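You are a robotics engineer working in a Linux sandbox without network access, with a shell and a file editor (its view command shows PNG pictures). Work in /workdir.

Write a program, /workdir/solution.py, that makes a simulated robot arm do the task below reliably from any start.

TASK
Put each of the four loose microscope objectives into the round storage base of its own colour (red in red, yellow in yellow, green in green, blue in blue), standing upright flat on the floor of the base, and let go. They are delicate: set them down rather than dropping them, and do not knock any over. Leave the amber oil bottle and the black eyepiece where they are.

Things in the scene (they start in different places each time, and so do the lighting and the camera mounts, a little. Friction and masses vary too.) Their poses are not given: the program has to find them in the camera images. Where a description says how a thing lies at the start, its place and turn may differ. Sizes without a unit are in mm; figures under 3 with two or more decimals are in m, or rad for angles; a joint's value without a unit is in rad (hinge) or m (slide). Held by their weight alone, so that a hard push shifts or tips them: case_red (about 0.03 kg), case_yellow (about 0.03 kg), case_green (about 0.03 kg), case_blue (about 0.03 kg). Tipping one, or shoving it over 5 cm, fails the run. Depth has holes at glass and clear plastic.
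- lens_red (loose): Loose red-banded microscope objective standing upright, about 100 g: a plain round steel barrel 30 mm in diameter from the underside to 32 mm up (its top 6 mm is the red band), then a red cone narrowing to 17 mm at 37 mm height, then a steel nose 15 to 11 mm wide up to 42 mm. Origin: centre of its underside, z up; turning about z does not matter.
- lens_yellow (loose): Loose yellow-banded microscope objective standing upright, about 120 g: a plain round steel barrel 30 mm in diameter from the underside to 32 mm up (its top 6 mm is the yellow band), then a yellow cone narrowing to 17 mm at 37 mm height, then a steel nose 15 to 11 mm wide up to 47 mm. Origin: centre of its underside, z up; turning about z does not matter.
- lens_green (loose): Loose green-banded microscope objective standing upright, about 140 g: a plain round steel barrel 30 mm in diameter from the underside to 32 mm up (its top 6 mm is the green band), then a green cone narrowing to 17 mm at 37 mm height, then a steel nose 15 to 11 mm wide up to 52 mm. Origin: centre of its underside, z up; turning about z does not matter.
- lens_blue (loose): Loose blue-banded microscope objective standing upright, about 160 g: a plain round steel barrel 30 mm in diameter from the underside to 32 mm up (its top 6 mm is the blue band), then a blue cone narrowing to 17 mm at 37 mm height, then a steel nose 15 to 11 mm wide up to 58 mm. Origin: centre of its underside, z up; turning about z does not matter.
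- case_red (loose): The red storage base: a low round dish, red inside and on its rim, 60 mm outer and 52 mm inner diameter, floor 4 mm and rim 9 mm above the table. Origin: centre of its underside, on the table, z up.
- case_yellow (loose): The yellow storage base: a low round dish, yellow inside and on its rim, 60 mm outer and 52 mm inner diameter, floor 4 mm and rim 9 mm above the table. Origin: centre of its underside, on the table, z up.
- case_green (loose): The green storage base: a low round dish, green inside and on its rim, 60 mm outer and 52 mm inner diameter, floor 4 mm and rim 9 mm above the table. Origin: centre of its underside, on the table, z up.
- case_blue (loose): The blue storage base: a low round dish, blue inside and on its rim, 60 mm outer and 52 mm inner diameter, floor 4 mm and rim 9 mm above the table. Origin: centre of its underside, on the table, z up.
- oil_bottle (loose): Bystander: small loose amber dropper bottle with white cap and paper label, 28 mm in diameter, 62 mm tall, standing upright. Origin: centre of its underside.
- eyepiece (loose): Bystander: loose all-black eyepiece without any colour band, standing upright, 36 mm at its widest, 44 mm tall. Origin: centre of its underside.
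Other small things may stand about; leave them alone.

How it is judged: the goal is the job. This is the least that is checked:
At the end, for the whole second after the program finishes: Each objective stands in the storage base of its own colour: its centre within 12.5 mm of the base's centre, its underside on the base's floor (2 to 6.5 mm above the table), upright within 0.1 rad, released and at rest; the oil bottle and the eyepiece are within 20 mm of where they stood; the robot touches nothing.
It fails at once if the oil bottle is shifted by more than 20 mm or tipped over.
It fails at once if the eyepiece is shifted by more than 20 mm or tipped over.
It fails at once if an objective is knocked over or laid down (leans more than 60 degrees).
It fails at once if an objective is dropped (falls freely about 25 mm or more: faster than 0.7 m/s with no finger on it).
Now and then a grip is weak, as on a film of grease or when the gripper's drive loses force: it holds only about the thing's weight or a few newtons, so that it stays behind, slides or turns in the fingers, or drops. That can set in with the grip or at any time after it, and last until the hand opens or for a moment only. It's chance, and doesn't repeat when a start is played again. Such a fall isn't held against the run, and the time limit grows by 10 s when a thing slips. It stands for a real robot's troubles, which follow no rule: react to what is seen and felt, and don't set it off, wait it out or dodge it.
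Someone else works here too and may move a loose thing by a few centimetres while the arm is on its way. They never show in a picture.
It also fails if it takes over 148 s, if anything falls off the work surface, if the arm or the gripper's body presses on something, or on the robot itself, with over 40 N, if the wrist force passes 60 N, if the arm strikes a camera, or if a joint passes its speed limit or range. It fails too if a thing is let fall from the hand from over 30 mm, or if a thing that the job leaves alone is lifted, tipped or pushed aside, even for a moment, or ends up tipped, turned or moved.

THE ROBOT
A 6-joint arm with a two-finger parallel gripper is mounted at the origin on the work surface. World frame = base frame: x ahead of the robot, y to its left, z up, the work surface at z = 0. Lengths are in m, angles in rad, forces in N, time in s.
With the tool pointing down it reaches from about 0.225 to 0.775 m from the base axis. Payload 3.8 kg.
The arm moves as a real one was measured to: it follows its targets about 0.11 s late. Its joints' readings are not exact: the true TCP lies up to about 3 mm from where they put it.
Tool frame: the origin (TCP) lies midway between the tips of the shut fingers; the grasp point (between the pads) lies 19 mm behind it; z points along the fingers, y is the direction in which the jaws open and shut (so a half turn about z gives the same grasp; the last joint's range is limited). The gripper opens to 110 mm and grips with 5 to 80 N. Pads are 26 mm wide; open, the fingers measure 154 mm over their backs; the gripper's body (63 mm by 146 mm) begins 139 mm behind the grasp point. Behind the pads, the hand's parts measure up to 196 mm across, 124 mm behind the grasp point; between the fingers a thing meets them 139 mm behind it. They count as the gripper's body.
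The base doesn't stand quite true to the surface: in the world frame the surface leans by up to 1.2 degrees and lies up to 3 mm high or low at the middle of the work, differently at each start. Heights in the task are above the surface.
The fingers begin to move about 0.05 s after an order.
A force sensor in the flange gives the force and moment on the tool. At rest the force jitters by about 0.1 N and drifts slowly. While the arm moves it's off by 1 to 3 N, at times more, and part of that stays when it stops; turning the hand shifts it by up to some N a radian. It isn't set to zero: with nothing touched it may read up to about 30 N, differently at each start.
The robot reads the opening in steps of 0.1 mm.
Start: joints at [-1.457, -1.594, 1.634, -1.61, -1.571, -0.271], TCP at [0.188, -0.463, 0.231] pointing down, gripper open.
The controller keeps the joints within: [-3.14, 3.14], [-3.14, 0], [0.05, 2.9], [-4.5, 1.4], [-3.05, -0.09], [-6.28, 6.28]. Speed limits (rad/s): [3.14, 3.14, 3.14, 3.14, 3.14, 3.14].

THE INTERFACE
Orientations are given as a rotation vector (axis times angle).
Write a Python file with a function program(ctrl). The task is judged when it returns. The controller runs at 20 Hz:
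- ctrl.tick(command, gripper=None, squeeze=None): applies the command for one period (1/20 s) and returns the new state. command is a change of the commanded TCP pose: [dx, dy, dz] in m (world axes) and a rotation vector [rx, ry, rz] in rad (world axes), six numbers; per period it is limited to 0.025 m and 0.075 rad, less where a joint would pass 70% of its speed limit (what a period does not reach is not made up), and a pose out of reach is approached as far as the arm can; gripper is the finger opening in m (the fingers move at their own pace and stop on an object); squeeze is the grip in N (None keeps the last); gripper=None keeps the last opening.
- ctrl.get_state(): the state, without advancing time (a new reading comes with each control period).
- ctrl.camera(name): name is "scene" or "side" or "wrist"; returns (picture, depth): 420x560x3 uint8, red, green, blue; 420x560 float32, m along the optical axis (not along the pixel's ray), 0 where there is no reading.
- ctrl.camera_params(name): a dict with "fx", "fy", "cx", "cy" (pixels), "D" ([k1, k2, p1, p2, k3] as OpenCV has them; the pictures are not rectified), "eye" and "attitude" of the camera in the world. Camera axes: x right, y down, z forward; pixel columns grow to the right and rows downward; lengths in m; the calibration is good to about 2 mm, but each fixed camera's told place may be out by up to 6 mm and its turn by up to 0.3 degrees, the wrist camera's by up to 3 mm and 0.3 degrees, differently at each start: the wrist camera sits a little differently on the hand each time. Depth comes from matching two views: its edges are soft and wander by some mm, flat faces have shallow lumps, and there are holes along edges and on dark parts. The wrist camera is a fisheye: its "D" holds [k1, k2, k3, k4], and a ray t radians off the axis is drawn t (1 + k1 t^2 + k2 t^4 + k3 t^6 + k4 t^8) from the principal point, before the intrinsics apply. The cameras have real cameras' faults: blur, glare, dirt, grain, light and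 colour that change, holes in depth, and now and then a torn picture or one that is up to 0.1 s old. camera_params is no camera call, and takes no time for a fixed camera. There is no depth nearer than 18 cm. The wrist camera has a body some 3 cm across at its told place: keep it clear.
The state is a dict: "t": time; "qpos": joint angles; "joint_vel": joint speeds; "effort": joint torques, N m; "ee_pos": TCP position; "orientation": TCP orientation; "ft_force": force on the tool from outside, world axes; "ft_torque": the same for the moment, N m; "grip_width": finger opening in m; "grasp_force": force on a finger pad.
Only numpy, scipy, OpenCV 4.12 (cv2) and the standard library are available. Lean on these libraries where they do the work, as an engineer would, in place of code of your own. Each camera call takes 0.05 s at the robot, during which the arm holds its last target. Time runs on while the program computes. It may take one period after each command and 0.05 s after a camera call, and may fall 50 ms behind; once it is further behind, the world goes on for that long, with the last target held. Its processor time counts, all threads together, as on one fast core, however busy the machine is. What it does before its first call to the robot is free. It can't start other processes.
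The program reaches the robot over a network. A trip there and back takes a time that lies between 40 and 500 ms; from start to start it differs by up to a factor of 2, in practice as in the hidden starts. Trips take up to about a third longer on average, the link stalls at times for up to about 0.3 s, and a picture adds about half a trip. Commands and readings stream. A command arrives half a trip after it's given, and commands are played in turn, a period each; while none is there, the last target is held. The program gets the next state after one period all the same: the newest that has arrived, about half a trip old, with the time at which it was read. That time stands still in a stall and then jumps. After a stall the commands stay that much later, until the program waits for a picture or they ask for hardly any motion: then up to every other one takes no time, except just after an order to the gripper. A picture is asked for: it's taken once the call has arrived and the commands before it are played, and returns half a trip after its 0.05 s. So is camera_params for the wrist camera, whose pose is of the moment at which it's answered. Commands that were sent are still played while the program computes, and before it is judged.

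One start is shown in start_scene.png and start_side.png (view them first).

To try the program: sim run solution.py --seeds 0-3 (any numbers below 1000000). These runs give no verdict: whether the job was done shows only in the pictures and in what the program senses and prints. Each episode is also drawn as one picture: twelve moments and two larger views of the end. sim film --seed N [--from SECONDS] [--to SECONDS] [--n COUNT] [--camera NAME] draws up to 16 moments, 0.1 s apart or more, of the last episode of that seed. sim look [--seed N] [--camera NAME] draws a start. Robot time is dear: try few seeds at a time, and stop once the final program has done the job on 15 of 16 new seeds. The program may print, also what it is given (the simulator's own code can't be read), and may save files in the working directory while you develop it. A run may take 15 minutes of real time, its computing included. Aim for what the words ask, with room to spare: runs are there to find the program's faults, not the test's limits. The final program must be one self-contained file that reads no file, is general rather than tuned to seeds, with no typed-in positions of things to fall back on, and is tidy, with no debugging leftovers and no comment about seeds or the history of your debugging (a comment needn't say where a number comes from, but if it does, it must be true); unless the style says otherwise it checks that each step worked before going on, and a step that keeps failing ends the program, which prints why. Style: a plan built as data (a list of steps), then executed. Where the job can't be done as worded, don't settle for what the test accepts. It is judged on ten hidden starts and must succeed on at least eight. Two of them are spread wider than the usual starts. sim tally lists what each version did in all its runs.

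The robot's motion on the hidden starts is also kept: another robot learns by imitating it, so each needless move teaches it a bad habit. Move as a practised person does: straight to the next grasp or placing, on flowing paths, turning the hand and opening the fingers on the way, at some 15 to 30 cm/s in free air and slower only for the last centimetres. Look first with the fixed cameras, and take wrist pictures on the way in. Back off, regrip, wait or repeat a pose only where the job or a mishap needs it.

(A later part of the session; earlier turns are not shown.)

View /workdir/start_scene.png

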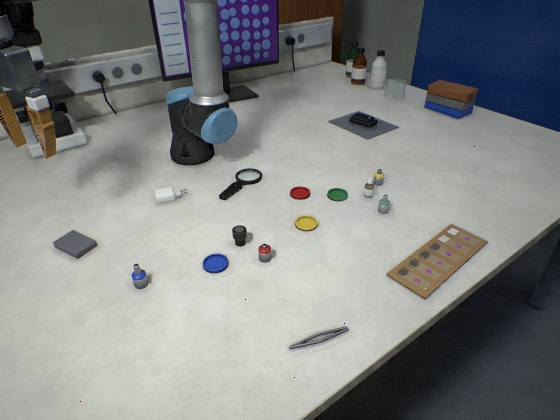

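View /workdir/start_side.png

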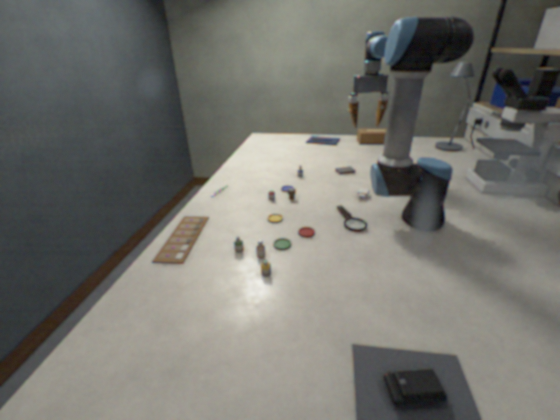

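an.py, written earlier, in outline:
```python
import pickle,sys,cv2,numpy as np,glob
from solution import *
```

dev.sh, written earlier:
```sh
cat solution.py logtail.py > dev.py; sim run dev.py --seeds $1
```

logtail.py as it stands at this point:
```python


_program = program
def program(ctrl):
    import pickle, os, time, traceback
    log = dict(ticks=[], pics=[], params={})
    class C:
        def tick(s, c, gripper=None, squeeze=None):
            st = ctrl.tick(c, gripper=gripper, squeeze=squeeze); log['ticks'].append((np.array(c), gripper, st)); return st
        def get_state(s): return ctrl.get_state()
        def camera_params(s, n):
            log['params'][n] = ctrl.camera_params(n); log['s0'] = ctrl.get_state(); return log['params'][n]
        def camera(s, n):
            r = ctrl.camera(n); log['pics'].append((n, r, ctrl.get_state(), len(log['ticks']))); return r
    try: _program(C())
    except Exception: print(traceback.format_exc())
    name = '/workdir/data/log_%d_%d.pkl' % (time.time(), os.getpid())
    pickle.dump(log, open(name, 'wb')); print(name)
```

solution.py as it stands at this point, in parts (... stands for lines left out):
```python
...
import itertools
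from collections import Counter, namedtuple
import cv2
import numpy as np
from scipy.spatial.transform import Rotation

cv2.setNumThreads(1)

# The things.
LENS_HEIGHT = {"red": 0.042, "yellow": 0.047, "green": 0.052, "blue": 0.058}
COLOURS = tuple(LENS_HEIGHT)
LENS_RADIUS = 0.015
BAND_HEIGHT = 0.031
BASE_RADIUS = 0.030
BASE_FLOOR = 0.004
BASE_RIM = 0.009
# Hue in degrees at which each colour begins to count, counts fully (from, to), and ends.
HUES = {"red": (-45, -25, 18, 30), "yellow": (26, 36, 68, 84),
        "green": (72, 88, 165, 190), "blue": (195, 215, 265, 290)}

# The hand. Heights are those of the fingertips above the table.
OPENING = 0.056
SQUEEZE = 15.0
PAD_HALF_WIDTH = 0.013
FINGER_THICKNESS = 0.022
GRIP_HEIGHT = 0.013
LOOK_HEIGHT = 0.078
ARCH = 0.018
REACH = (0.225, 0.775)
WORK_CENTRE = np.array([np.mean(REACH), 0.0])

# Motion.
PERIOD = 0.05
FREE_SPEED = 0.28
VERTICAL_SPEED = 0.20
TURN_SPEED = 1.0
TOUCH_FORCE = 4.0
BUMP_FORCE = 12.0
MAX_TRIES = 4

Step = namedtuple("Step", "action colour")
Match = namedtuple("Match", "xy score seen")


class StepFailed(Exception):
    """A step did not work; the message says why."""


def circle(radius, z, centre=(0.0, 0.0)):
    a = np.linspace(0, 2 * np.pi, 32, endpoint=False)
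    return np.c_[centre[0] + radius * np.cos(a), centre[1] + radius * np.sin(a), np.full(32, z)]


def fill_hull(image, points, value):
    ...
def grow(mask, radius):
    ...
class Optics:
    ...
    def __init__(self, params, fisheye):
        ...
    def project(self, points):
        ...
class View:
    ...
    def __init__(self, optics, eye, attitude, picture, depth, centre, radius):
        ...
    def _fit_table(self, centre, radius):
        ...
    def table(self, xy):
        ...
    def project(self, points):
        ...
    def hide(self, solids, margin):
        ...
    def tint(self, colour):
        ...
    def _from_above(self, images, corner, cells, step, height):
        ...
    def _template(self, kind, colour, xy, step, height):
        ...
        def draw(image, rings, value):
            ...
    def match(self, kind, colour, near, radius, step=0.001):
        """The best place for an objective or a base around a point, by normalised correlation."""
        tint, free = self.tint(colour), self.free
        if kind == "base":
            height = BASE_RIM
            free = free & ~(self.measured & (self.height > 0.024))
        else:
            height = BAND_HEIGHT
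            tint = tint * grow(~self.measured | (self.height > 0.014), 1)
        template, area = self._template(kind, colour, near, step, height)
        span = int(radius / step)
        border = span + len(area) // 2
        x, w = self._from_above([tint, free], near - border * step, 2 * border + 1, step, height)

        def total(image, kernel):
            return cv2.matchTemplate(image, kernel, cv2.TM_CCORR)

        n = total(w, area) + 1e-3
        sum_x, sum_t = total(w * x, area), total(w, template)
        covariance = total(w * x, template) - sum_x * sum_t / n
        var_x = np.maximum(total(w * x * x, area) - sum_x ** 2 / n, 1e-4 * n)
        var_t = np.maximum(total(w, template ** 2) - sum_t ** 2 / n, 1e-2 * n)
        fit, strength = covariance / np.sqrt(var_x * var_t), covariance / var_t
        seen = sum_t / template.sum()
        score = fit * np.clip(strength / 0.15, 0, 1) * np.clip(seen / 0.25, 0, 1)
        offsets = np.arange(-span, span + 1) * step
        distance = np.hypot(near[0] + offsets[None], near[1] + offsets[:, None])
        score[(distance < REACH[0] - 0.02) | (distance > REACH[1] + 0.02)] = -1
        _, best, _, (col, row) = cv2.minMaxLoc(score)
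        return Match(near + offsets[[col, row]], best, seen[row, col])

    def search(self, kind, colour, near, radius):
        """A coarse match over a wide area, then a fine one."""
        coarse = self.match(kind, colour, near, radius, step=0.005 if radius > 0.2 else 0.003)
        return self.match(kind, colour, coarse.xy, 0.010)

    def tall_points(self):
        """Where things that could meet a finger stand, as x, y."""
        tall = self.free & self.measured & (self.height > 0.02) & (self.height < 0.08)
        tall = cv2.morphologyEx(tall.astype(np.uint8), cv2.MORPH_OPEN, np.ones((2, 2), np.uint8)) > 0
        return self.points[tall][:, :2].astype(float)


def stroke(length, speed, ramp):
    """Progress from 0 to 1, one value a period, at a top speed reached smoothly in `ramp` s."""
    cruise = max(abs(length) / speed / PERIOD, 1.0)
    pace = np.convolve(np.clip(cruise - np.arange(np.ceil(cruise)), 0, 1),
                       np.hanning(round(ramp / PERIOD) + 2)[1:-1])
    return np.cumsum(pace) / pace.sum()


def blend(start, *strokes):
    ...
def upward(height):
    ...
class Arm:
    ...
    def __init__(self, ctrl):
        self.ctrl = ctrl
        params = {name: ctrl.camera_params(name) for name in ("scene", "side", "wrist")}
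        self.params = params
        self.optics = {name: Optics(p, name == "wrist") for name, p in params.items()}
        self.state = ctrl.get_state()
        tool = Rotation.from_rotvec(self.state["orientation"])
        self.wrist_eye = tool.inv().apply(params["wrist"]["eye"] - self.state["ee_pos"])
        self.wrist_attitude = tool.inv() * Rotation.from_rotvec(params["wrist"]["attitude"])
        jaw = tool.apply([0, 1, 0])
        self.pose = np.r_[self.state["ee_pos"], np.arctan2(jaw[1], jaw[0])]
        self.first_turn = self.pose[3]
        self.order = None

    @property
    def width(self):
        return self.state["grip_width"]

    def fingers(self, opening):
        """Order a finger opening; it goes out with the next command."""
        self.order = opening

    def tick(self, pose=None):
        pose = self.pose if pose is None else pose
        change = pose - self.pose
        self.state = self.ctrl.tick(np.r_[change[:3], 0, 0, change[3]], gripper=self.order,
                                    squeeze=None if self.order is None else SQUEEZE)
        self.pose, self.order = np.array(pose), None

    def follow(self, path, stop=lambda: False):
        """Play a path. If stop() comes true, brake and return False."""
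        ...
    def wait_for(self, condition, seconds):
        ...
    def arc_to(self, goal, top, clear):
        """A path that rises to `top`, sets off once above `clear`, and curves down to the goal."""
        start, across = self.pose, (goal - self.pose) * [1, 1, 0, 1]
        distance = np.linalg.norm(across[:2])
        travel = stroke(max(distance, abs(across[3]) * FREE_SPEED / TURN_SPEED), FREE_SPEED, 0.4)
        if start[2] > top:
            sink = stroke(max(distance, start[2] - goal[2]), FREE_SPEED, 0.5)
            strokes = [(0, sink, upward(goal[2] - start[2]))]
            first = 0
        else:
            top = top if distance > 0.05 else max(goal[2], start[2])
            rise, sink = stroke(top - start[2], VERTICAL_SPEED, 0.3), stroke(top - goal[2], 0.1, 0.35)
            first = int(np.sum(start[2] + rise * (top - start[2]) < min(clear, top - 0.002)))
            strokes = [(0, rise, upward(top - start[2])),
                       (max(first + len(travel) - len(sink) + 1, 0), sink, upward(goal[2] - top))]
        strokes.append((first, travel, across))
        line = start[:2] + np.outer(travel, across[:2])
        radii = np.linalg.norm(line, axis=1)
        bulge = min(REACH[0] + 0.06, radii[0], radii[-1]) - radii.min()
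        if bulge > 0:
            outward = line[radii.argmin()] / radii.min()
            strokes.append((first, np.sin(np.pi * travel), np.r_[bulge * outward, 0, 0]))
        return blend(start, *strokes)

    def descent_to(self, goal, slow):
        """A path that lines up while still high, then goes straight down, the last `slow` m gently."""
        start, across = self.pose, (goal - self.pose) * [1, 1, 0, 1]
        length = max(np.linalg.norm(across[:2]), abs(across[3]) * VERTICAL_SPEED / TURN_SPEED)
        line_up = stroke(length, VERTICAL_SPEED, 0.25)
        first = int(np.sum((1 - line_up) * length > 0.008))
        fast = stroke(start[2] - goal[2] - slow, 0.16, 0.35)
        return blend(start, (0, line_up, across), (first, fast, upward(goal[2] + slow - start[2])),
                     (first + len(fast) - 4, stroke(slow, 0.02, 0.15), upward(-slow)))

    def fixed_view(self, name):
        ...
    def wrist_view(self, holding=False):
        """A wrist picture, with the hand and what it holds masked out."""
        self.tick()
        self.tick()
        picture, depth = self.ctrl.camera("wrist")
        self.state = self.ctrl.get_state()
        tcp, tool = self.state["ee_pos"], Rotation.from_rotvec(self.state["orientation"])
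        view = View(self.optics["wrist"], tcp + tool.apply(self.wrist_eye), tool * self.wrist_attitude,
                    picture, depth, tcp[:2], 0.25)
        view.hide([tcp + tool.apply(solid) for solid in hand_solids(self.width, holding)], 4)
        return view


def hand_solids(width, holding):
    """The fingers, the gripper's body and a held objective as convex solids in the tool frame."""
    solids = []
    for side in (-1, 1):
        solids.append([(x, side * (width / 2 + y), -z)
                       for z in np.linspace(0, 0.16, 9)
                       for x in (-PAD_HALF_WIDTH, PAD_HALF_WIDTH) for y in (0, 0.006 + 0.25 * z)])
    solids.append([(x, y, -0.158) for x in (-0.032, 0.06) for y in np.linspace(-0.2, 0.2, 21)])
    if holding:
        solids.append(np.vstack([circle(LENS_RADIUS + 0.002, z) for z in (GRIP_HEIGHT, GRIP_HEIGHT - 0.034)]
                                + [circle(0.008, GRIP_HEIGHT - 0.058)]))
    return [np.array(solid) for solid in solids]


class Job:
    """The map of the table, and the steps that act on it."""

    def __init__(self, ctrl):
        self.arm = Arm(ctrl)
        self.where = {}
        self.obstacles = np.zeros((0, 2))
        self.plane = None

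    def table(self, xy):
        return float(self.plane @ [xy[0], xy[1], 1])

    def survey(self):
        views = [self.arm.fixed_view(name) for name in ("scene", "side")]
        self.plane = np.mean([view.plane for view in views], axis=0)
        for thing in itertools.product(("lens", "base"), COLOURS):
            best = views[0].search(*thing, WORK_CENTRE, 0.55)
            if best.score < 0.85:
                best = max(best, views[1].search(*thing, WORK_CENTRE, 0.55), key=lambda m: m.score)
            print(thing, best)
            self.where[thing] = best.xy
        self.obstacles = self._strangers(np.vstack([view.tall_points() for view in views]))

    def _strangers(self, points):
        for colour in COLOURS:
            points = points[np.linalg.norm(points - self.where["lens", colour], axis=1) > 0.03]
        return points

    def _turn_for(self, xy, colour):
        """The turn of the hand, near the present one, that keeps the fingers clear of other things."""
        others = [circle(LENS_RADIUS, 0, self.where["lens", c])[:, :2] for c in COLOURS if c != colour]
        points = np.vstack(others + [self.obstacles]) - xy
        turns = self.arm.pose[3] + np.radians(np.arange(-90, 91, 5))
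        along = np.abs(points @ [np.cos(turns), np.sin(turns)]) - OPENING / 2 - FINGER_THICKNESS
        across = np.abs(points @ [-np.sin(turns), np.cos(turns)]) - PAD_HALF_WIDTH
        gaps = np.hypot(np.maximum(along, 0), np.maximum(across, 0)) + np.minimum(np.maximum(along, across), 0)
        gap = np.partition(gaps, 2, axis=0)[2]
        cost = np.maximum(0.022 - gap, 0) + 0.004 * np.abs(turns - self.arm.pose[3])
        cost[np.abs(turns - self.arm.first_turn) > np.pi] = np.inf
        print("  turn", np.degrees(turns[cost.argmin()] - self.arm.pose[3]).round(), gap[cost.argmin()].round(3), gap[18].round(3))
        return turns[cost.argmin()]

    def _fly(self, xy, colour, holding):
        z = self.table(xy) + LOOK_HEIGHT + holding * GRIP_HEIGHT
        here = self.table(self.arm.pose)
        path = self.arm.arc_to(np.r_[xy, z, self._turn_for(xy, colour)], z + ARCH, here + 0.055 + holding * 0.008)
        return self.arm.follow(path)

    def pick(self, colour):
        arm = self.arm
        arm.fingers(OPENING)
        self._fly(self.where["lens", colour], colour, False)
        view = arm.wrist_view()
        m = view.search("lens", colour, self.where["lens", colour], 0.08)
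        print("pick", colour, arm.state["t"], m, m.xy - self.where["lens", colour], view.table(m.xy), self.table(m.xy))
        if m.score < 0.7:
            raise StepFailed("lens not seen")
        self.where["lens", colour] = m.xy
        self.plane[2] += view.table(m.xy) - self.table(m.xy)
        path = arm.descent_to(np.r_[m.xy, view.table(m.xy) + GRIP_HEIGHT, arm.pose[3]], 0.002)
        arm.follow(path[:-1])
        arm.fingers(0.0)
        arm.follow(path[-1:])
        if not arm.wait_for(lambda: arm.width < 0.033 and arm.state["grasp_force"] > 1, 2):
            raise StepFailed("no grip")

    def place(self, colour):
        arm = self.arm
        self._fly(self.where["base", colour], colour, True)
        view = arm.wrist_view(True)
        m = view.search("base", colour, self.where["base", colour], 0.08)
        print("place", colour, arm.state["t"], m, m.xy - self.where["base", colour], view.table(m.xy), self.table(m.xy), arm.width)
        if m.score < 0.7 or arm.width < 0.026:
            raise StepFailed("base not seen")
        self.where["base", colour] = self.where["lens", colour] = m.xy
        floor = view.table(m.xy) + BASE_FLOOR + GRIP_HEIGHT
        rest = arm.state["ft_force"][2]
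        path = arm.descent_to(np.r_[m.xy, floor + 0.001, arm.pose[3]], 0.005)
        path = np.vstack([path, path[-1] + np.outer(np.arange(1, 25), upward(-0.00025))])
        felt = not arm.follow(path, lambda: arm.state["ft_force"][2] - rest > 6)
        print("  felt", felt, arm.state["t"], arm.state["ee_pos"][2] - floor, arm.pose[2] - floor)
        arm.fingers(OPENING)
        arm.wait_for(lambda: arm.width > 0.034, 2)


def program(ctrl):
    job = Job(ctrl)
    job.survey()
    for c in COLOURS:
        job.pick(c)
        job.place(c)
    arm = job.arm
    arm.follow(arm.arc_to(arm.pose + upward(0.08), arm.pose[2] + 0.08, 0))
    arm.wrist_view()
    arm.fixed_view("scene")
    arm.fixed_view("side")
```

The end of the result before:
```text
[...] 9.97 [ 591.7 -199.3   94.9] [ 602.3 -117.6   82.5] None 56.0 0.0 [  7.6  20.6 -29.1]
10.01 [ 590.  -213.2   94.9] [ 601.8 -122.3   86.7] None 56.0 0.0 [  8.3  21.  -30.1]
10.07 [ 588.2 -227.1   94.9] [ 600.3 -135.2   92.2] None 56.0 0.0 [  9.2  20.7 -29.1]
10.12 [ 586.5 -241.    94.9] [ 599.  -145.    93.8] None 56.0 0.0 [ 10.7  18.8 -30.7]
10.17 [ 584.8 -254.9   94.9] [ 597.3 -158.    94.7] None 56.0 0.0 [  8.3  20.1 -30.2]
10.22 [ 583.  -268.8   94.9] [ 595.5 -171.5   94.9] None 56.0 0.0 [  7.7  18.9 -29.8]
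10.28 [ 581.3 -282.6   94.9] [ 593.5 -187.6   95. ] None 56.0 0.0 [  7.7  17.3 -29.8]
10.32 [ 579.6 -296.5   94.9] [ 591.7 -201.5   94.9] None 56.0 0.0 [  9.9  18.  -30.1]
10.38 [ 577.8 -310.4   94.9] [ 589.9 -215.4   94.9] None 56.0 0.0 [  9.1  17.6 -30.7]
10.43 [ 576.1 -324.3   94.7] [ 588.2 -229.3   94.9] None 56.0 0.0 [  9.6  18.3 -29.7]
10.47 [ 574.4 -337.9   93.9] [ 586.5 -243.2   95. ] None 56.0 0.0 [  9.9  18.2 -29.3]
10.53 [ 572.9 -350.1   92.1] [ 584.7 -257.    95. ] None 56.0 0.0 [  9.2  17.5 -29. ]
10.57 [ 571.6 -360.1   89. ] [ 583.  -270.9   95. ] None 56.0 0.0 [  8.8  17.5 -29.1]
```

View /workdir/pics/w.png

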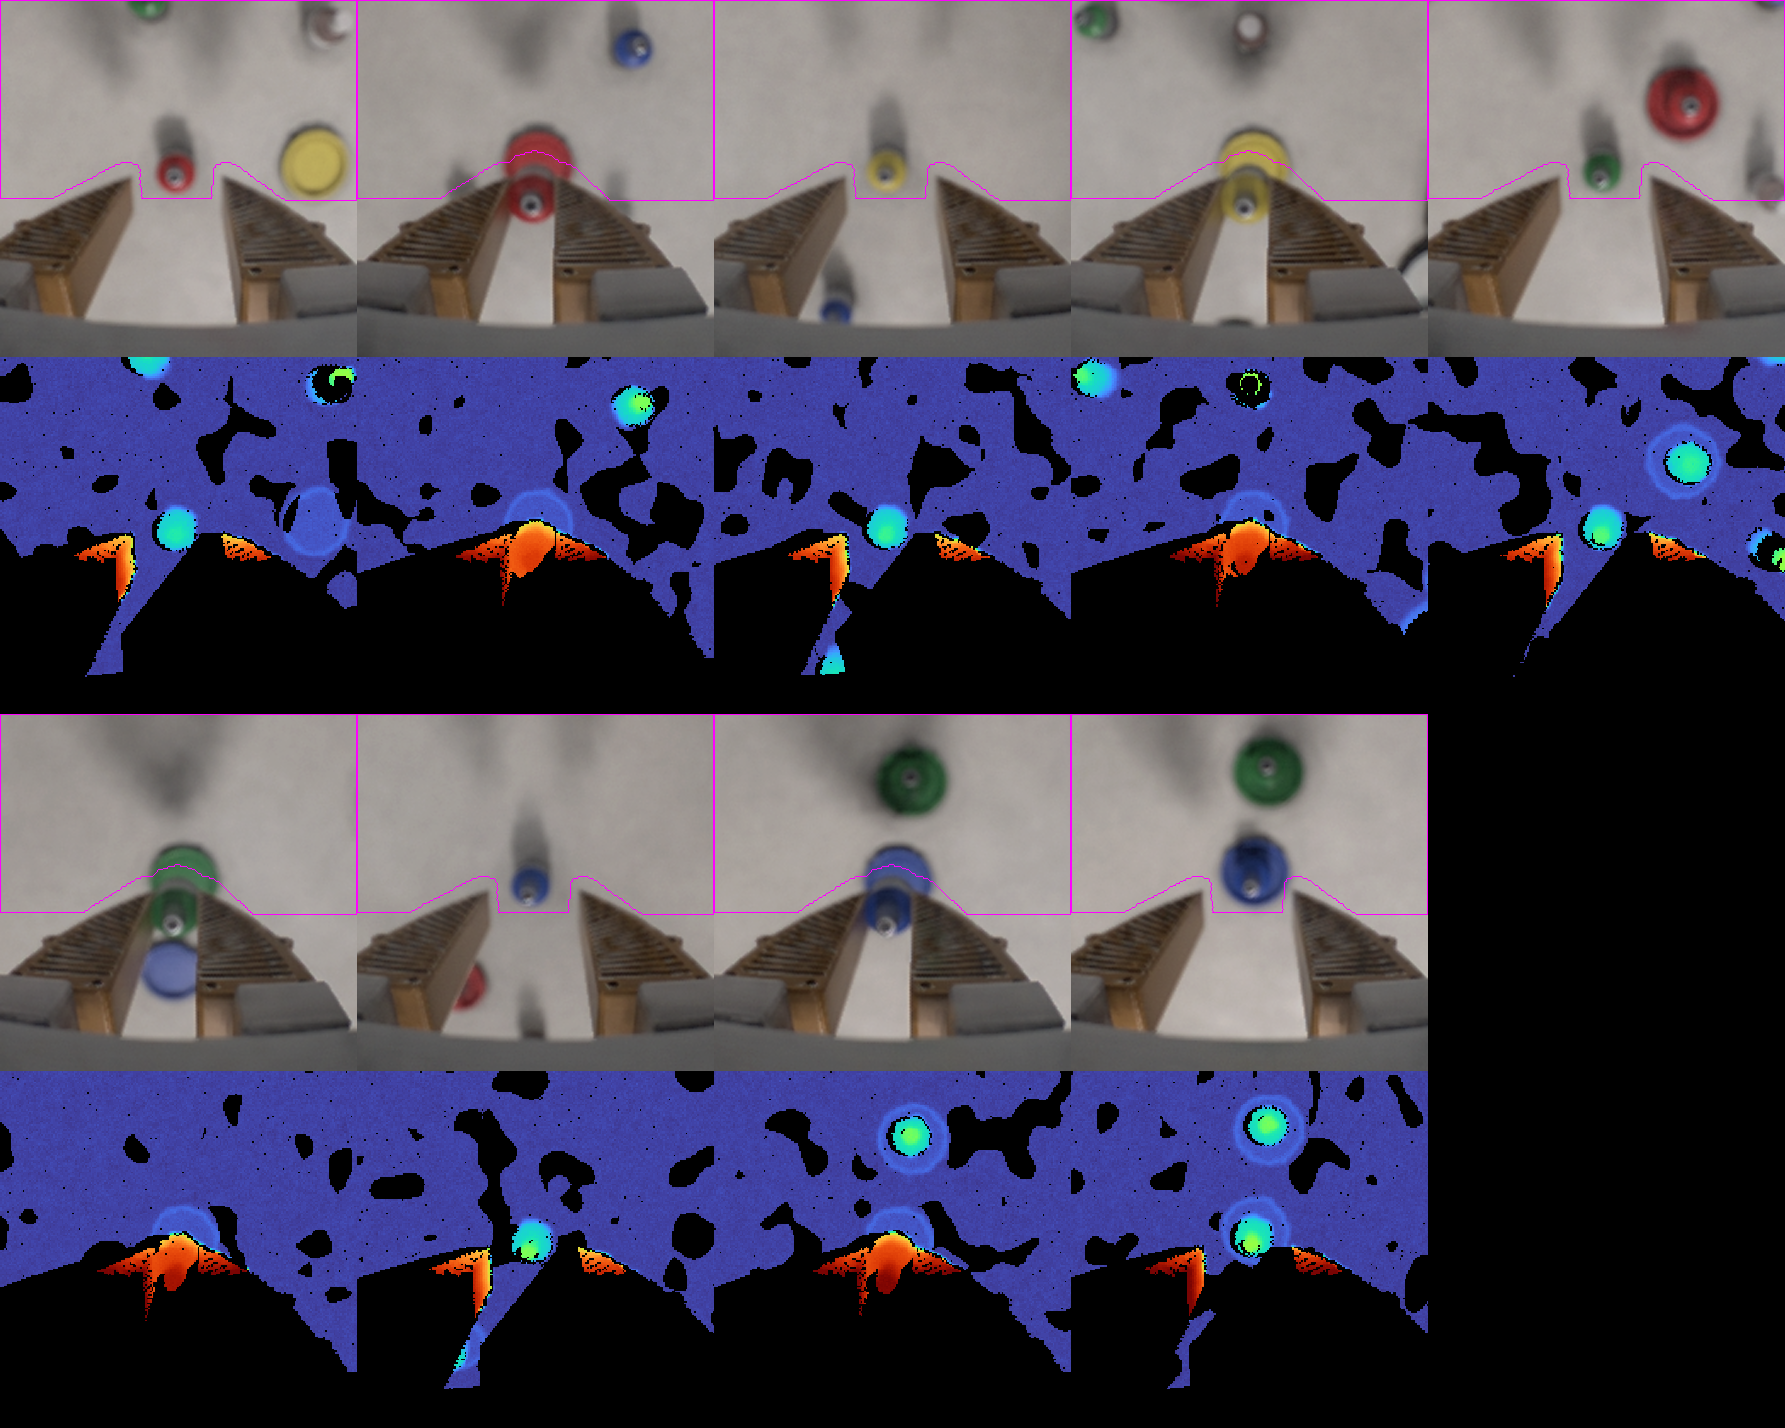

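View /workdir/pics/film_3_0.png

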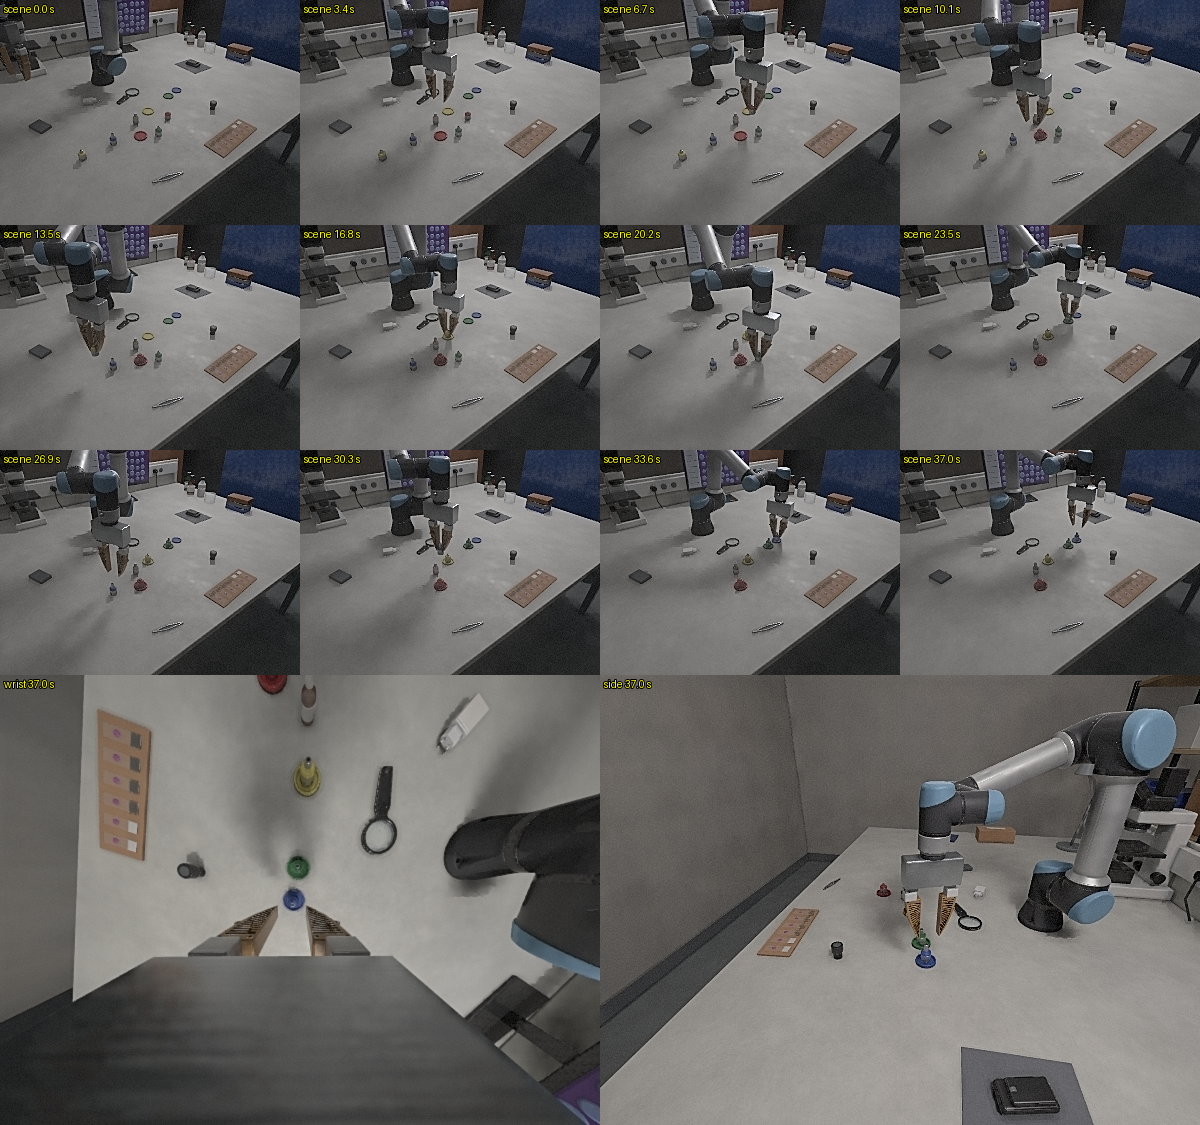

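```bash
cd /workdir; python3 - <<'E'
s=open('solution.py').read()
s=s.replace('''    solids.append([(x, y, -0.158) for x in (-0.032, 0.06) for y in np.linspace(-0.2, 0.2, 21)])
''','''    for left in np.arange(-0.2, 0.2, 0.04):
        solids.append([(x, y, -0.158) for x in (-0.032, 0.0, 0.05, 0.3) for y in (left, left + 0.04)])
''').replace('LENS_RADIUS + 0.002, z','LENS_RADIUS, z').replace('(0, 0.006 + 0.25 * z)','(0, 0.002 + 0.25 * z)').replace('holding)], 4)','holding)], 3)')
open('solution.py','w').write(s)
E
sed -i 's/<.04)\],4)/<.04)],3)/' an.py
cat > t1.py <<'E'
from an import *
L=pickle.load(open(sorted(glob.glob('data/log*'))[-1],'rb'))
B=dict(red=(.603,-.109),yellow=(.466,.032),green=(.41,.221),blue=(.387,.307))
V=list(views(L))
for n,v,st in V[-3:]:
    for c in COLOURS:
        print(n,c,*['%s %.2f %.2f |'%((m.xy-B[c]).round(3),m.score,m.seen) for m in (v.search(k,c,np.array(B[c]),.08) for k in('base','lens'))])
for c,(n,v,st) in zip(COLOURS,V[3:10:2]):
    tcp=st['ee_pos'];k=v.measured&(v.height>.02)&(np.linalg.norm(v.points[...,:2]-tcp[:2],axis=2)<.02)&(v.tint(c)>.12)
    print(c,k.sum(),np.percentile(v.points[k][:,2]-tcp[2],[10,25,50,75,90]).round(4), v.search('base',c,np.array(B[c]),.08))
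cv2.imwrite('pics/a.png',np.hstack([V[i][1].picture[...,::-1]//2+V[i][1].free[...,None].astype(np.uint8)*80 for i in(2,3)]))
E
python3 t1.py
```

View /workdir/pics/a.png

```text
wrist red [-0.088  0.038] 0.07 0.25 | [-0.058 -0.037] 0.00 0.00 |
wrist yellow [-0.005  0.004] 0.94 0.73 | [-0.003 -0.001] 0.80 1.00 |
wrist green [-0.001  0.001] 0.95 0.73 | [ 0.    -0.001] 0.78 1.00 |
wrist blue [ 0.    -0.001] 0.97 0.71 | [0.    0.001] 0.72 1.00 |
scene red [ 0.001 -0.006] 0.84 0.85 | [-0.007  0.   ] 0.83 1.00 |
scene yellow [ 0.003 -0.007] 0.81 0.92 | [-0.006  0.001] 0.81 1.00 |
scene green [ 0.005 -0.009] 0.44 0.97 | [-0.005  0.003] 0.80 1.00 |
scene blue [ 0.004 -0.008] 0.68 0.97 | [-0.006  0.004] 0.85 1.00 |
side red [-0.002  0.002] 0.77 0.99 | [ 0.002 -0.015] 0.78 1.00 |
side yellow [0.008 0.012] 0.46 0.24 | [ 0.007 -0.014] 0.56 1.00 |
side green [0.    0.003] 0.68 0.80 | [-0.011 -0.008] 0.21 1.00 |
side blue [0.    0.002] 0.84 0.89 | [ 0.002 -0.01 ] 0.83 1.00 |
red 608 [0.004  0.0173 0.0211 0.0239 0.0335] Match(xy=array([ 0.603, -0.109]), score=0.9873753786087036, seen=np.float32(0.42424408))
yellow 571 [0.0059 0.0187 0.0214 0.0246 0.0342] Match(xy=array([0.466, 0.032]), score=0.9881170392036438, seen=np.float32(0.41089335))
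green 346 [0.016  0.0195 0.0212 0.0231 0.0254] Match(xy=array([0.41 , 0.222]), score=0.9833756685256958, seen=np.float32(0.38538182))
blue 547 [-0.0032  0.0178  0.0213  0.0274  0.0375] Match(xy=array([0.388, 0.307]), score=0.9847502708435059, seen=np.float32(0.38829607))
```

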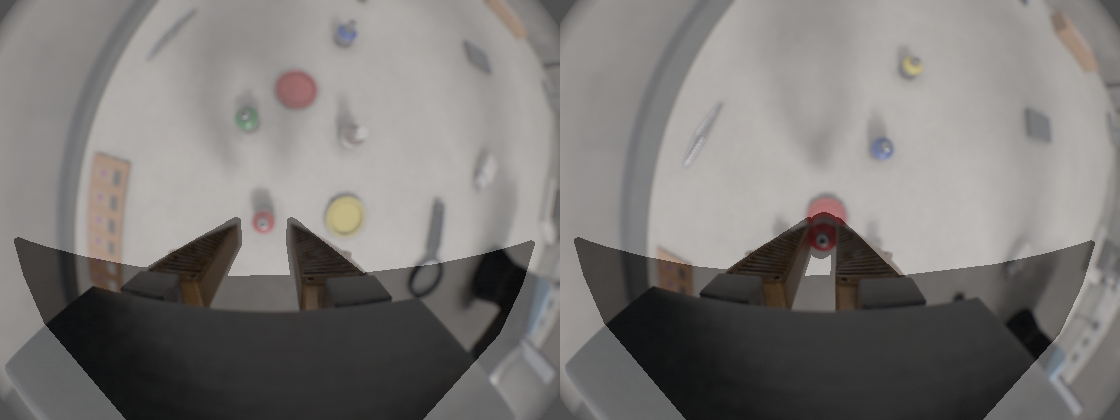

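```bash
cd /workdir; python3 - <<'E'
s=open('solution.py').read()
s=s[:s.index('class Job:')]
s=s.replace('''OPENING = 0.056
''','''OPENING = 0.056
CLOSING = 0.025
''').replace('GRIP_HEIGHT = 0.013','GRIP_HEIGHT = 0.014').replace('LOOK_HEIGHT = 0.078','LOOK_HEIGHT = 0.074').replace('ARCH = 0.018','ARCH = 0.013')
s=s.replace('TOUCH_FORCE = 4.0\nBUMP_FORCE = 12.0','TOUCH_FORCE = 3.5\nBUMP_FORCE = 10.0')
s=s.replace('"xy score seen"','"xy fit strength seen"')
s=s.replace('''            tint = tint * grow(~self.measured | (self.height > 0.014), 1)
''','''            low = self.measured & (self.height < 0.013)
            tint = tint * (1 - cv2.medianBlur(low.astype(np.uint8), 3))
''')
s=s.replace('''        score = fit * np.clip(strength / 0.15, 0, 1) * np.clip(seen / 0.25, 0, 1)
''','''        score = fit * np.clip(strength, 0, 0.4) ** 0.3 * np.clip(seen / 0.25, 0, 1)
''').replace('''        _, best, _, (col, row) = cv2.minMaxLoc(score)
        return Match(near + offsets[[col, row]], best, seen[row, col])
''','''        col, row = cv2.minMaxLoc(score)[3]
        return Match(near + offsets[[col, row]], fit[row, col], strength[row, col], seen[row, col])
''')
a=s.index('    def tall_points');b=s.index('def stroke')
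s=s[:a]+'''    def tall_points(self, centre, radius):
        """Points on things that stand high enough to meet a finger."""
        tall = self.free & self.measured & (self.height > 0.018) & (self.height < 0.08)
        tall = cv2.morphologyEx(tall.astype(np.uint8), cv2.MORPH_OPEN, np.ones((2, 2), np.uint8)) > 0
        points = self.points[tall].astype(float)
        return points[distance(points, centre) < radius]

    def sees_through(self, points):
        """For each point, whether the picture shows bare table behind it."""
        if not len(points):
            return np.zeros(0, bool)
        bare = self.free & self.measured & (self.height < 0.012)
        col, row = np.round(self.project(points)).astype(int).T
        inside = (col >= 0) & (col < bare.shape[1]) & (row >= 0) & (row < bare.shape[0])
        return inside & bare[row * inside, col * inside]

    def hang(self, colour, tcp):
        """How far the held objective's underside is below the fingertips, or None if unseen."""
        held = self.points[self.measured & (self.height > 0.025) & (self.tint(colour) > MIN_STRENGTH)]
        held = held[distance(held, tcp) < 0.02]
        return float(tcp[2] - np.median(held[:, 2]) + CONE_HEIGHT) if len(held) > 60 else None


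'''+s[b:]
s=s.replace('BAND_HEIGHT = 0.031\n','BAND_HEIGHT = 0.031\nCONE_HEIGHT = 0.034\n').replace('\n# The hand.','MIN_STRENGTH = 0.09\n\n# The hand.')
s=s.replace('def circle(','''def distance(a, b):
    """Distance along the table between points, or between many points and one."""
    return np.linalg.norm(np.asarray(a)[..., :2] - np.asarray(b)[..., :2], axis=-1)


def convincing(match, fit=0.7):
    return match.fit > fit and match.strength > MIN_STRENGTH and match.seen > 0.15


def circle(''',1)
s=s.replace('''        distance = np.hypot(near[0] + offsets[None], near[1] + offsets[:, None])
        score[(distance < REACH[0] - 0.02) | (distance > REACH[1] + 0.02)] = -1''','''        radii = np.hypot(near[0] + offsets[None], near[1] + offsets[:, None])
        score[(radii < REACH[0] - 0.02) | (radii > REACH[1] + 0.02)] = -1''')
s=s.replace('''        distance = np.linalg.norm(across[:2])
        travel = stroke(max(distance,''','''        length = distance(start, goal)
        travel = stroke(max(length,''').replace('stroke(max(distance, start','stroke(max(length, start').replace('if distance > 0.05','if length > 0.05').replace('max(np.linalg.norm(across[:2]), abs','max(distance(start, goal), abs')
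s=s.replace('''    def fingers(self''','''    @property
    def push(self):
        """The upward force on the tool, with the sensor's unknown offset."""
        return self.state["ft_force"][2]

    def empty(self):
        """Whether the fingers have shut as far as ordered with nothing between them."""
        return self.width < CLOSING + 0.001 and self.state["grasp_force"] < 0.5

    def fingers(self''')
s+='''class Job:
    """The map of the table, and the steps that act on it."""

    def __init__(self, ctrl):
        self.arm = Arm(ctrl)
        self.where = {}
        self.obstacles = np.zeros((0, 3))
        self.plane = None
        self.held = None
        self.placed = set()
        self.confirmed = set()

    def plan(self):
        """The steps that remain, with the objectives in the order that makes the way shortest."""
        if self.plane is None:
            return [Step("survey", None)]
        steps, start = [], self.arm.pose
        if self.held:
            steps, start = [Step("place", self.held)], self.where["base", self.held]

        def way(order):
            stops = [start] + [self.where["base", colour] for colour in order]
            return sum(distance(stop, self.where["lens", colour]) for stop, colour in zip(stops, order))

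        loose = [colour for colour in COLOURS if colour not in self.placed and colour != self.held]
        for colour in min(itertools.permutations(loose), key=way):
            steps += [Step("pick", colour), Step("place", colour)]
        return steps + [Step("inspect", None)]

    def survey(self, _):
        """Find the table, the objectives, the bases and what else stands about."""
        views = [self.arm.fixed_view(name) for name in ("scene", "side")]
        for kind, colour in itertools.product(("lens", "base"), COLOURS):
            if not self._locate(views, kind, colour):
                raise StepFailed(f"the fixed cameras do not show the {colour} {kind}")
        self.plane = np.mean([view.plane for view in views], axis=0)
        points = np.vstack([view.tall_points(WORK_CENTRE, 0.6) for view in views])
        for colour in COLOURS:
            points = points[distance(points, self.where["lens", colour]) > 0.03]
        self.obstacles = points

    def pick(self, colour):
        """Go to an objective and grip its barrel."""
        arm = self.arm
        arm.fingers(OPENING)
        view, xy = self._approach("lens", colour)
        if self._stands_in_base(view, colour):
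            self.placed.add(colour)
            self.confirmed.add(colour)
            return
        by_base = any(distance(xy, self.where["base", c]) < BASE_RADIUS + LENS_RADIUS for c in COLOURS)
        goal = np.r_[xy, view.table(xy) + GRIP_HEIGHT + by_base * BASE_FLOOR, self._turn_for(xy, colour, 0.006)]
        rest = arm.push
        if not arm.follow(arm.descent_to(goal, 0.002), lambda: arm.push - rest > BUMP_FORCE):
            raise StepFailed("the fingers met something on the way down")
        arm.fingers(CLOSING)
        arm.wait_for(lambda: arm.empty() or arm.state["grasp_force"] > 0.6 * SQUEEZE, 1.2)
        if arm.empty() or abs(arm.width - 2 * LENS_RADIUS) > 0.006 or arm.state["grasp_force"] < 0.6 * SQUEEZE:
            why = f"no firm grip: {arm.width * 1000:.1f} mm, {arm.state['grasp_force']:.1f} N"
            self._let_go()
            raise StepFailed(why)
        self.held = colour
        self.obstacles = self.obstacles[distance(self.obstacles, xy) > 0.03]

    def place(self, colour):
        """Carry the held objective to its base, lower it until the floor is felt, and let go."""
        arm = self.arm
        view, xy = self._approach("base", colour)
        hang = view.hang(colour, arm.state["ee_pos"])
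        print("  hang", hang)
        slid = hang is None or abs(hang - GRIP_HEIGHT) > 0.004
        height = view.table(xy) + BASE_FLOOR + (hang if slid and hang else GRIP_HEIGHT)
        goal = np.r_[xy, height + 0.0003, self._turn_for(xy, colour, 0.006)]
        rest = arm.push
        if arm.follow(arm.descent_to(goal, 0.010 if slid else 0.004),
                      lambda: arm.empty() or arm.push - rest > BUMP_FORCE):
            creep = goal + np.outer(np.arange(1, 41), upward(-0.00012))
            arm.follow(creep, lambda: arm.empty() or arm.push - rest > TOUCH_FORCE)
        self._check_held()
        felt, above = arm.push - rest > TOUCH_FORCE, arm.state["ee_pos"][2] - height
        print("  felt", felt, arm.state["t"], round(above, 4), round(arm.pose[2] - height, 4))
        if above > 0.025:
            raise StepFailed("the objective met something high above the base")
        self.where["lens", colour] = xy
        self._let_go()
        if not felt or abs(above) > 0.003:
            raise StepFailed("the floor of the base was not felt where it should be")
        self.placed.add(colour)

    def inspect(self, _):
        """Lift the hand clear and check that every objective stands in its base."""
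        arm = self.arm
        clear = np.r_[arm.pose[:2], self._table(arm.pose) + LOOK_HEIGHT + ARCH, arm.pose[3]]
        if arm.pose[2] < clear[2] - 2 * ARCH:
            arm.follow(arm.arc_to(clear, clear[2], clear[2]))
        for name in ("wrist", "scene", "side"):
            doubtful = [colour for colour in COLOURS if colour not in self.confirmed]
            if doubtful:
                view = arm.wrist_view() if name == "wrist" else arm.fixed_view(name)
                self.confirmed.update(c for c in doubtful if self._stands_in_base(view, c))
                print("  inspect", name, self.confirmed)
        self.placed &= self.confirmed
        if len(self.placed) < len(COLOURS):
            raise StepFailed("not seen in its base: " + ", ".join(sorted(set(COLOURS) - self.placed)))

    def _table(self, xy):
        return float(self.plane @ [xy[0], xy[1], 1])

    def _locate(self, views, kind, colour):
        """Search the whole work area for a thing, and put it on the map if it shows."""
        matches = []
        for view in views:
            matches.append(view.search(kind, colour, WORK_CENTRE, 0.55))
            print("  locate", kind, colour, matches[-1])
            if convincing(matches[-1], 0.88):
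                break
        matches = [match for match in matches if convincing(match)]
        if matches:
            self.where[kind, colour] = max(matches, key=lambda m: m.fit * m.strength ** 0.3).xy
        return bool(matches)

    def _approach(self, kind, colour):
        """Move to just above a thing, following it if it has been moved. Return the view and its place."""
        arm = self.arm
        for _ in range(3):
            expected = self.where[kind, colour]
            self._fly(expected, colour)
            view = arm.wrist_view(holding=bool(self.held))
            self._check_held()
            self.plane = view.plane
            match = view.search(kind, colour, expected, 0.08)
            print(kind, colour, arm.state["t"], match, match.xy - expected)
            if convincing(match, 0.65 if kind == "lens" else 0.8):
                self.where[kind, colour] = match.xy
                if match.seen > (0.7 if kind == "lens" else 0.25):
                    self._update_obstacles(view, match.xy)
                    return view, match.xy
            elif not self._locate([arm.fixed_view("scene"), arm.fixed_view("side")], kind, colour):
                arm.follow(arm.arc_to(arm.pose + upward(0.10), arm.pose[2] + 0.10, 0))
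                self._locate([arm.wrist_view(bool(self.held)), arm.fixed_view("scene"), arm.fixed_view("side")],
                             kind, colour)
        raise StepFailed(f"the {colour} {kind} is not to be seen from above")

    def _fly(self, xy, colour):
        arm = self.arm
        load = GRIP_HEIGHT if self.held else 0.0
        goal = np.r_[xy, self._table(xy) + LOOK_HEIGHT + load, self._turn_for(xy, colour)]
        if np.abs(goal - arm.pose).max() > 0.004:
            path = arm.arc_to(goal, goal[2] + ARCH, self._table(arm.pose) + 0.06 + load / 2)
            arm.follow(path, lambda: self.held and arm.empty())
        self._check_held()

    def _check_held(self):
        """If the objective has slipped out, note where it will be and give up the step."""
        if self.held and self.arm.empty():
            self.where["lens", self.held] = self.arm.emptied_at[:2]
            self.held = None
            raise StepFailed("the objective slipped out of the fingers")

    def _let_go(self):
        self.arm.fingers(OPENING)
        self.held = None
        for _ in range(4):
            self.arm.tick()
        if not self.arm.wait_for(lambda: self.arm.width > 2 * LENS_RADIUS + 0.001, 2.0):
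            raise StepFailed("the fingers do not open")

    def _stands_in_base(self, view, colour):
        """Whether a view shows the objective in its base. Far views are given more latitude."""
        base = view.search("base", colour, self.where["base", colour], 0.06)
        if not convincing(base, 0.4):
            return False
        lens = view.match("lens", colour, base.xy, 0.03)
        close = distance(view.eye, base.xy) < 0.2
        return convincing(lens, 0.6) and distance(lens.xy, base.xy) < (0.0115 if close else 0.02)

    def _update_obstacles(self, view, target):
        kept = self.obstacles[~view.sees_through(self.obstacles)]
        points = np.vstack([kept, view.tall_points(target, 0.15)])
        self.obstacles = points[distance(points, target) > 0.025]

    def _turn_for(self, xy, colour, enough=0.02):
        """The turn of the hand, near the present one, that leaves the fingers `enough` room at xy."""
        others = [circle(LENS_RADIUS, 0, self.where["lens", c]) for c in COLOURS if c != colour]
        points = np.vstack(others + [self.obstacles[distance(self.obstacles, xy) < 0.1]])[:, :2] - xy
        change = np.radians(np.arange(-90, 91, 5))
        turns = self.arm.pose[3] + change
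        along = np.abs(points @ [np.cos(turns), np.sin(turns)]) - OPENING / 2 - FINGER_THICKNESS
        across = np.abs(points @ [-np.sin(turns), np.cos(turns)]) - PAD_HALF_WIDTH
        gaps = np.hypot(np.maximum(along, 0), np.maximum(across, 0)) + np.minimum(np.maximum(along, across), 0)
        room = np.partition(gaps, 2, axis=0)[2]
        cost = np.maximum(enough - room, 0) + 0.004 * np.abs(change)
        cost[np.abs(turns - self.arm.first_turn) > np.pi] = np.inf
        print("  turn", np.degrees(change[cost.argmin()]).round(), room[cost.argmin()].round(3), room[18].round(3))
        return turns[cost.argmin()]


def program(ctrl):
    """Execute the plan, building it anew after the survey and after any step that goes otherwise."""
    job = Job(ctrl)
    failures = Counter()
    steps = job.plan()
    while steps:
        step = steps.pop(0)
        label = " ".join(filter(None, step))
        try:
            getattr(job, step.action)(step.colour)
        except StepFailed as why:
            failures[step] += 1
            print(f"{job.arm.state['t']:.1f} s: {label} failed: {why}")
            if failures[step] == MAX_TRIES:
                print(f"Giving up: {label} failed {MAX_TRIES} times.")
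                return
            steps = job.plan()
        else:
            if step.action == "survey" or (step.action == "pick" and not job.held):
                steps = job.plan()
    print(f"{job.arm.state['t']:.1f} s: all four objectives stand in their bases.")
'''
s=s.replace('''        self.order = None

''','''        self.order = None
        self.emptied_at = self.pose[:3]

''',1).replace('''        change = pose - self.pose
''','''        change, was_empty = pose - self.pose, self.empty()
''').replace('''        self.pose, self.order = np.array(pose), None
''','''        self.pose, self.order = np.array(pose), None
        if not was_empty:
            self.emptied_at = np.array(self.state["ee_pos"])
''')
open('solution.py','w').write(s)
E
sed -i 's/m.score/m.fit/' t1.py; python3 t1.py; sed -i 's/^_program = program/np.set_printoptions(precision=3, legacy="1.25")\nMatch.__repr__=lambda m:"%s f%.2f s%.2f v%.2f"%m\n_program = program/' logtail.py; sh dev.sh 21-22
```

```text
wrist red [-0.088  0.038] 0.58 0.25 | [-0.043  0.017] 0.00 0.00 |
wrist yellow [-0.005  0.004] 0.94 0.73 | [-0.003 -0.001] 0.86 1.00 |
wrist green [-0.001  0.001] 0.95 0.73 | [0.001 0.   ] 0.86 1.00 |
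wrist blue [ 0.    -0.001] 0.97 0.71 | [0.001 0.   ] 0.79 1.00 |
scene red [ 0.001 -0.006] 0.84 0.85 | [-0.007 -0.001] 0.90 1.00 |
scene yellow [ 0.004 -0.007] 0.81 0.92 | [-0.006  0.   ] 0.86 1.00 |
scene green [ 0.005 -0.009] 0.66 0.97 | [-0.005  0.003] 0.92 1.00 |
scene blue [ 0.004 -0.008] 0.69 0.97 | [-0.006  0.004] 0.87 1.00 |
side red [-0.002  0.002] 0.77 0.99 | [ 0.003 -0.014] 0.79 1.00 |
side yellow [0.008 0.013] 0.70 0.25 | [ 0.007 -0.014] 0.56 1.00 |
side green [0.    0.003] 0.74 0.80 | [-0.009 -0.009] 0.45 1.00 |
side blue [0.    0.002] 0.84 0.89 | [ 0.002 -0.01 ] 0.86 1.00 |
red 608 [0.004  0.0173 0.0211 0.0239 0.0335] Match(xy=array([ 0.603, -0.109]), fit=np.float32(0.98740494), strength=np.float32(0.5393476), seen=np.float32(0.4250191))
yellow 571 [0.0056 0.0187 0.0214 0.0246 0.0342] Match(xy=array([0.466, 0.032]), fit=np.float32(0.9878959), strength=np.float32(0.4514988), seen=np.float32(0.4116422))
green 346 [0.016  0.0195 0.0212 0.0231 0.0254] Match(xy=array([0.41 , 0.222]), fit=np.float32(0.98340195), strength=np.float32(0.29972985), seen=np.float32(0.3861661))
blue 547 [-0.0032  0.0178  0.0213  0.0274  0.0375] Match(xy=array([0.388, 0.307]), fit=np.float32(0.984764), strength=np.float32(0.43865785), seen=np.float32(0.3889909))
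seed 21: ran (37.68 s, 0.77 s of it while the program computed)
  peaks (forces smoothed over 0.04 s; joint_speed as a share of its limit): {'wrist_N': 7.78, 'joint_speed': 0.41}
  printed:
      locate lens red [0.5   0.219] f0.97 s0.28 v1.00
      locate lens yellow [0.547 0.142] f0.97 s0.25 v1.00
      locate lens green [0.369 0.275] f0.96 s0.20 v1.00
      locate lens blue [0.501 0.051] f0.89 s0.30 v1.00
      locate base red [ 0.633 -0.241] f0.97 s0.39 v1.00
      locate base yellow [ 0.402 -0.283] f0.96 s0.43 v1.00
      locate base green [ 0.531 -0.146] f0.97 s0.24 v1.00
      locate base blue [ 0.534 -0.045] f0.95 s0.30 v1.00
      turn -45.0 0.018 0.01
    lens green 4.375 [0.374 0.272] f0.89 s0.24 v1.00 [ 0.005 -0.003]
      turn 0.0 0.055 0.055
      turn 0.0 0.066 0.066
    6.1 s: place green failed: the objective slipped out of the fingers
      turn 0.0 0.054 0.054
    lens green 7.075 [0.375 0.272] f0.89 s0.22 v1.00 [0.001 0.   ]
      turn 0.0 0.056 0.056
      turn 0.0 0.066 0.066
    base green 11.05 [ 0.532 -0.144] f0.97 s0.32 v0.46 [0.001 0.002]
      hang 0.01455115697611016
      turn 0.0 0.058 0.058
      felt True 12.3333 -0.0001 -0.0008
      turn 0.0 0.074 0.074
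    lens blue 14.4333 [0.505 0.05 ] f0.91 s0.37 v1.00 [ 0.004 -0.001]
      turn 0.0 0.056 0.056
      turn 0.0 0.034 0.034
    base blue 17.1667 [ 0.534 -0.043] f0.98 s0.49 v0.48 [0.    0.002]
      hang 0.01346600677066058
      turn 0.0 0.034 0.034
      felt True 18.5083 -0.0003 -0.0009
      turn 0.0 -0.013 -0.013
    lens red 20.7833 [0.504 0.217] f0.94 s0.53 v1.00 [ 0.004 -0.002]
      turn 0.0 0.029 0.029
      turn 0.0 0.074 0.074
    base red 24.8 [ 0.634 -0.241] f0.98 s0.62 v0.50 [0.001 0.   ]
      hang 0.014708883345795828
      turn 0.0 0.056 0.056
      felt True 26.0 0.0002 -0.0005
      turn 0.0 -0.013 -0.013
    lens yellow 28.8583 [0.551 0.14 ] f0.95 s0.52 v1.00 [ 0.004 -0.002]
      turn 0.0 0.028 0.028
      turn 0.0 0.152 0.152
    base yellow 32.825 [ 0.402 -0.284] f0.99 s0.55 v0.53 [ 0.    -0.001]
      hang 0.01443995248795156
      turn 0.0 0.054 0.054
      felt True 34.2167 -0.0003 -0.001
      inspect wrist {'yellow'}
      inspect scene {'yellow', 'red', 'blue', 'green'}
    36.1 s: all four objectives stand in their bases.
    /workdir/data/log_1799226338_4589.pkl
seed 22: ran (33.8 s, 0.48 s of it while the program computed)
  peaks (forces smoothed over 0.04 s; joint_speed as a share of its limit): {'wrist_N': 12.45, 'joint_speed': 0.31}
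  printed:
      locate lens red [ 0.606 -0.291] f0.95 s0.54 v1.00
      locate lens yellow [ 0.418 -0.331] f0.96 s0.49 v1.00
      locate lens green [0.582 0.085] f0.92 s0.25 v1.00
      locate lens blue [0.576 0.276] f0.82 s0.20 v1.00
      locate lens blue [0.572 0.283] f0.89 s0.31 v1.00
      locate base red [0.68  0.064] f0.94 s0.52 v1.00
      locate base yellow [ 0.475 -0.124] f0.95 s0.48 v1.00
      locate base green [0.489 0.075] f0.94 s0.32 v1.00
      locate base blue [0.66  0.195] f0.94 s0.33 v1.00
      turn 0.0 0.02 0.02
    lens yellow 3.175 [ 0.415 -0.331] f0.95 s0.51 v1.00 [-0.003  0.   ]
      turn 0.0 0.057 0.057
      turn 0.0 0.175 0.175
    base yellow 6.7167 [ 0.467 -0.12 ] f0.99 s0.56 v0.41 [-0.008  0.004]
      hang 0.013046612202972
      turn 0.0 0.062 0.062
      felt True 8.125 0.0003 -0.0009
      turn 0.0 0.184 0.184
    lens red 10.7167 [ 0.606 -0.29 ] f0.96 s0.55 v1.00 [0.    0.001]
      turn 0.0 0.056 0.056
      turn 0.0 0.04 0.04
    base red 14.5083 [0.675 0.071] f0.99 s0.60 v0.35 [-0.005  0.007]
      hang 0.013154353913864741
      turn 0.0 0.032 0.032
      felt True 15.9583 -0.0002 -0.0013
      turn 70.0 -0.003 -0.012
    lens green 18.8667 [0.578 0.088] f0.93 s0.35 v1.00 [-0.004  0.003]
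      turn 0.0 0.059 0.059
      turn 0.0 0.131 0.131
    base green 21.7417 [0.479 0.08 ] f0.99 s0.42 v0.30 [-0.01   0.005]
      hang 0.01397896281318771
      turn 0.0 0.065 0.065
      felt True 23.0167 0.0003 -0.0007
      turn 0.0 0.044 0.044
    lens blue 25.5083 [0.571 0.282] f0.93 s0.58 v1.00 [-0.001 -0.001]
      turn -15.0 0.007 0.002
      turn -10.0 0.021 0.016
    base blue 28.8917 [0.654 0.202] f0.99 s0.59 v0.34 [-0.006  0.007]
      hang 0.013042339154087229
      turn 0.0 0.012 0.012
      felt True 30.325 -0.0001 -0.001
      inspect wrist {'yellow', 'green', 'blue', 'red'}
    32.2 s: all four objectives stand in their bases.
    /workdir/data/log_1799226318_4590.pkl
seed 21 drawn, picture: /workdir/pics/film_5_21.png
seed 22 drawn, picture: /workdir/pics/film_5_22.png
2 run
```

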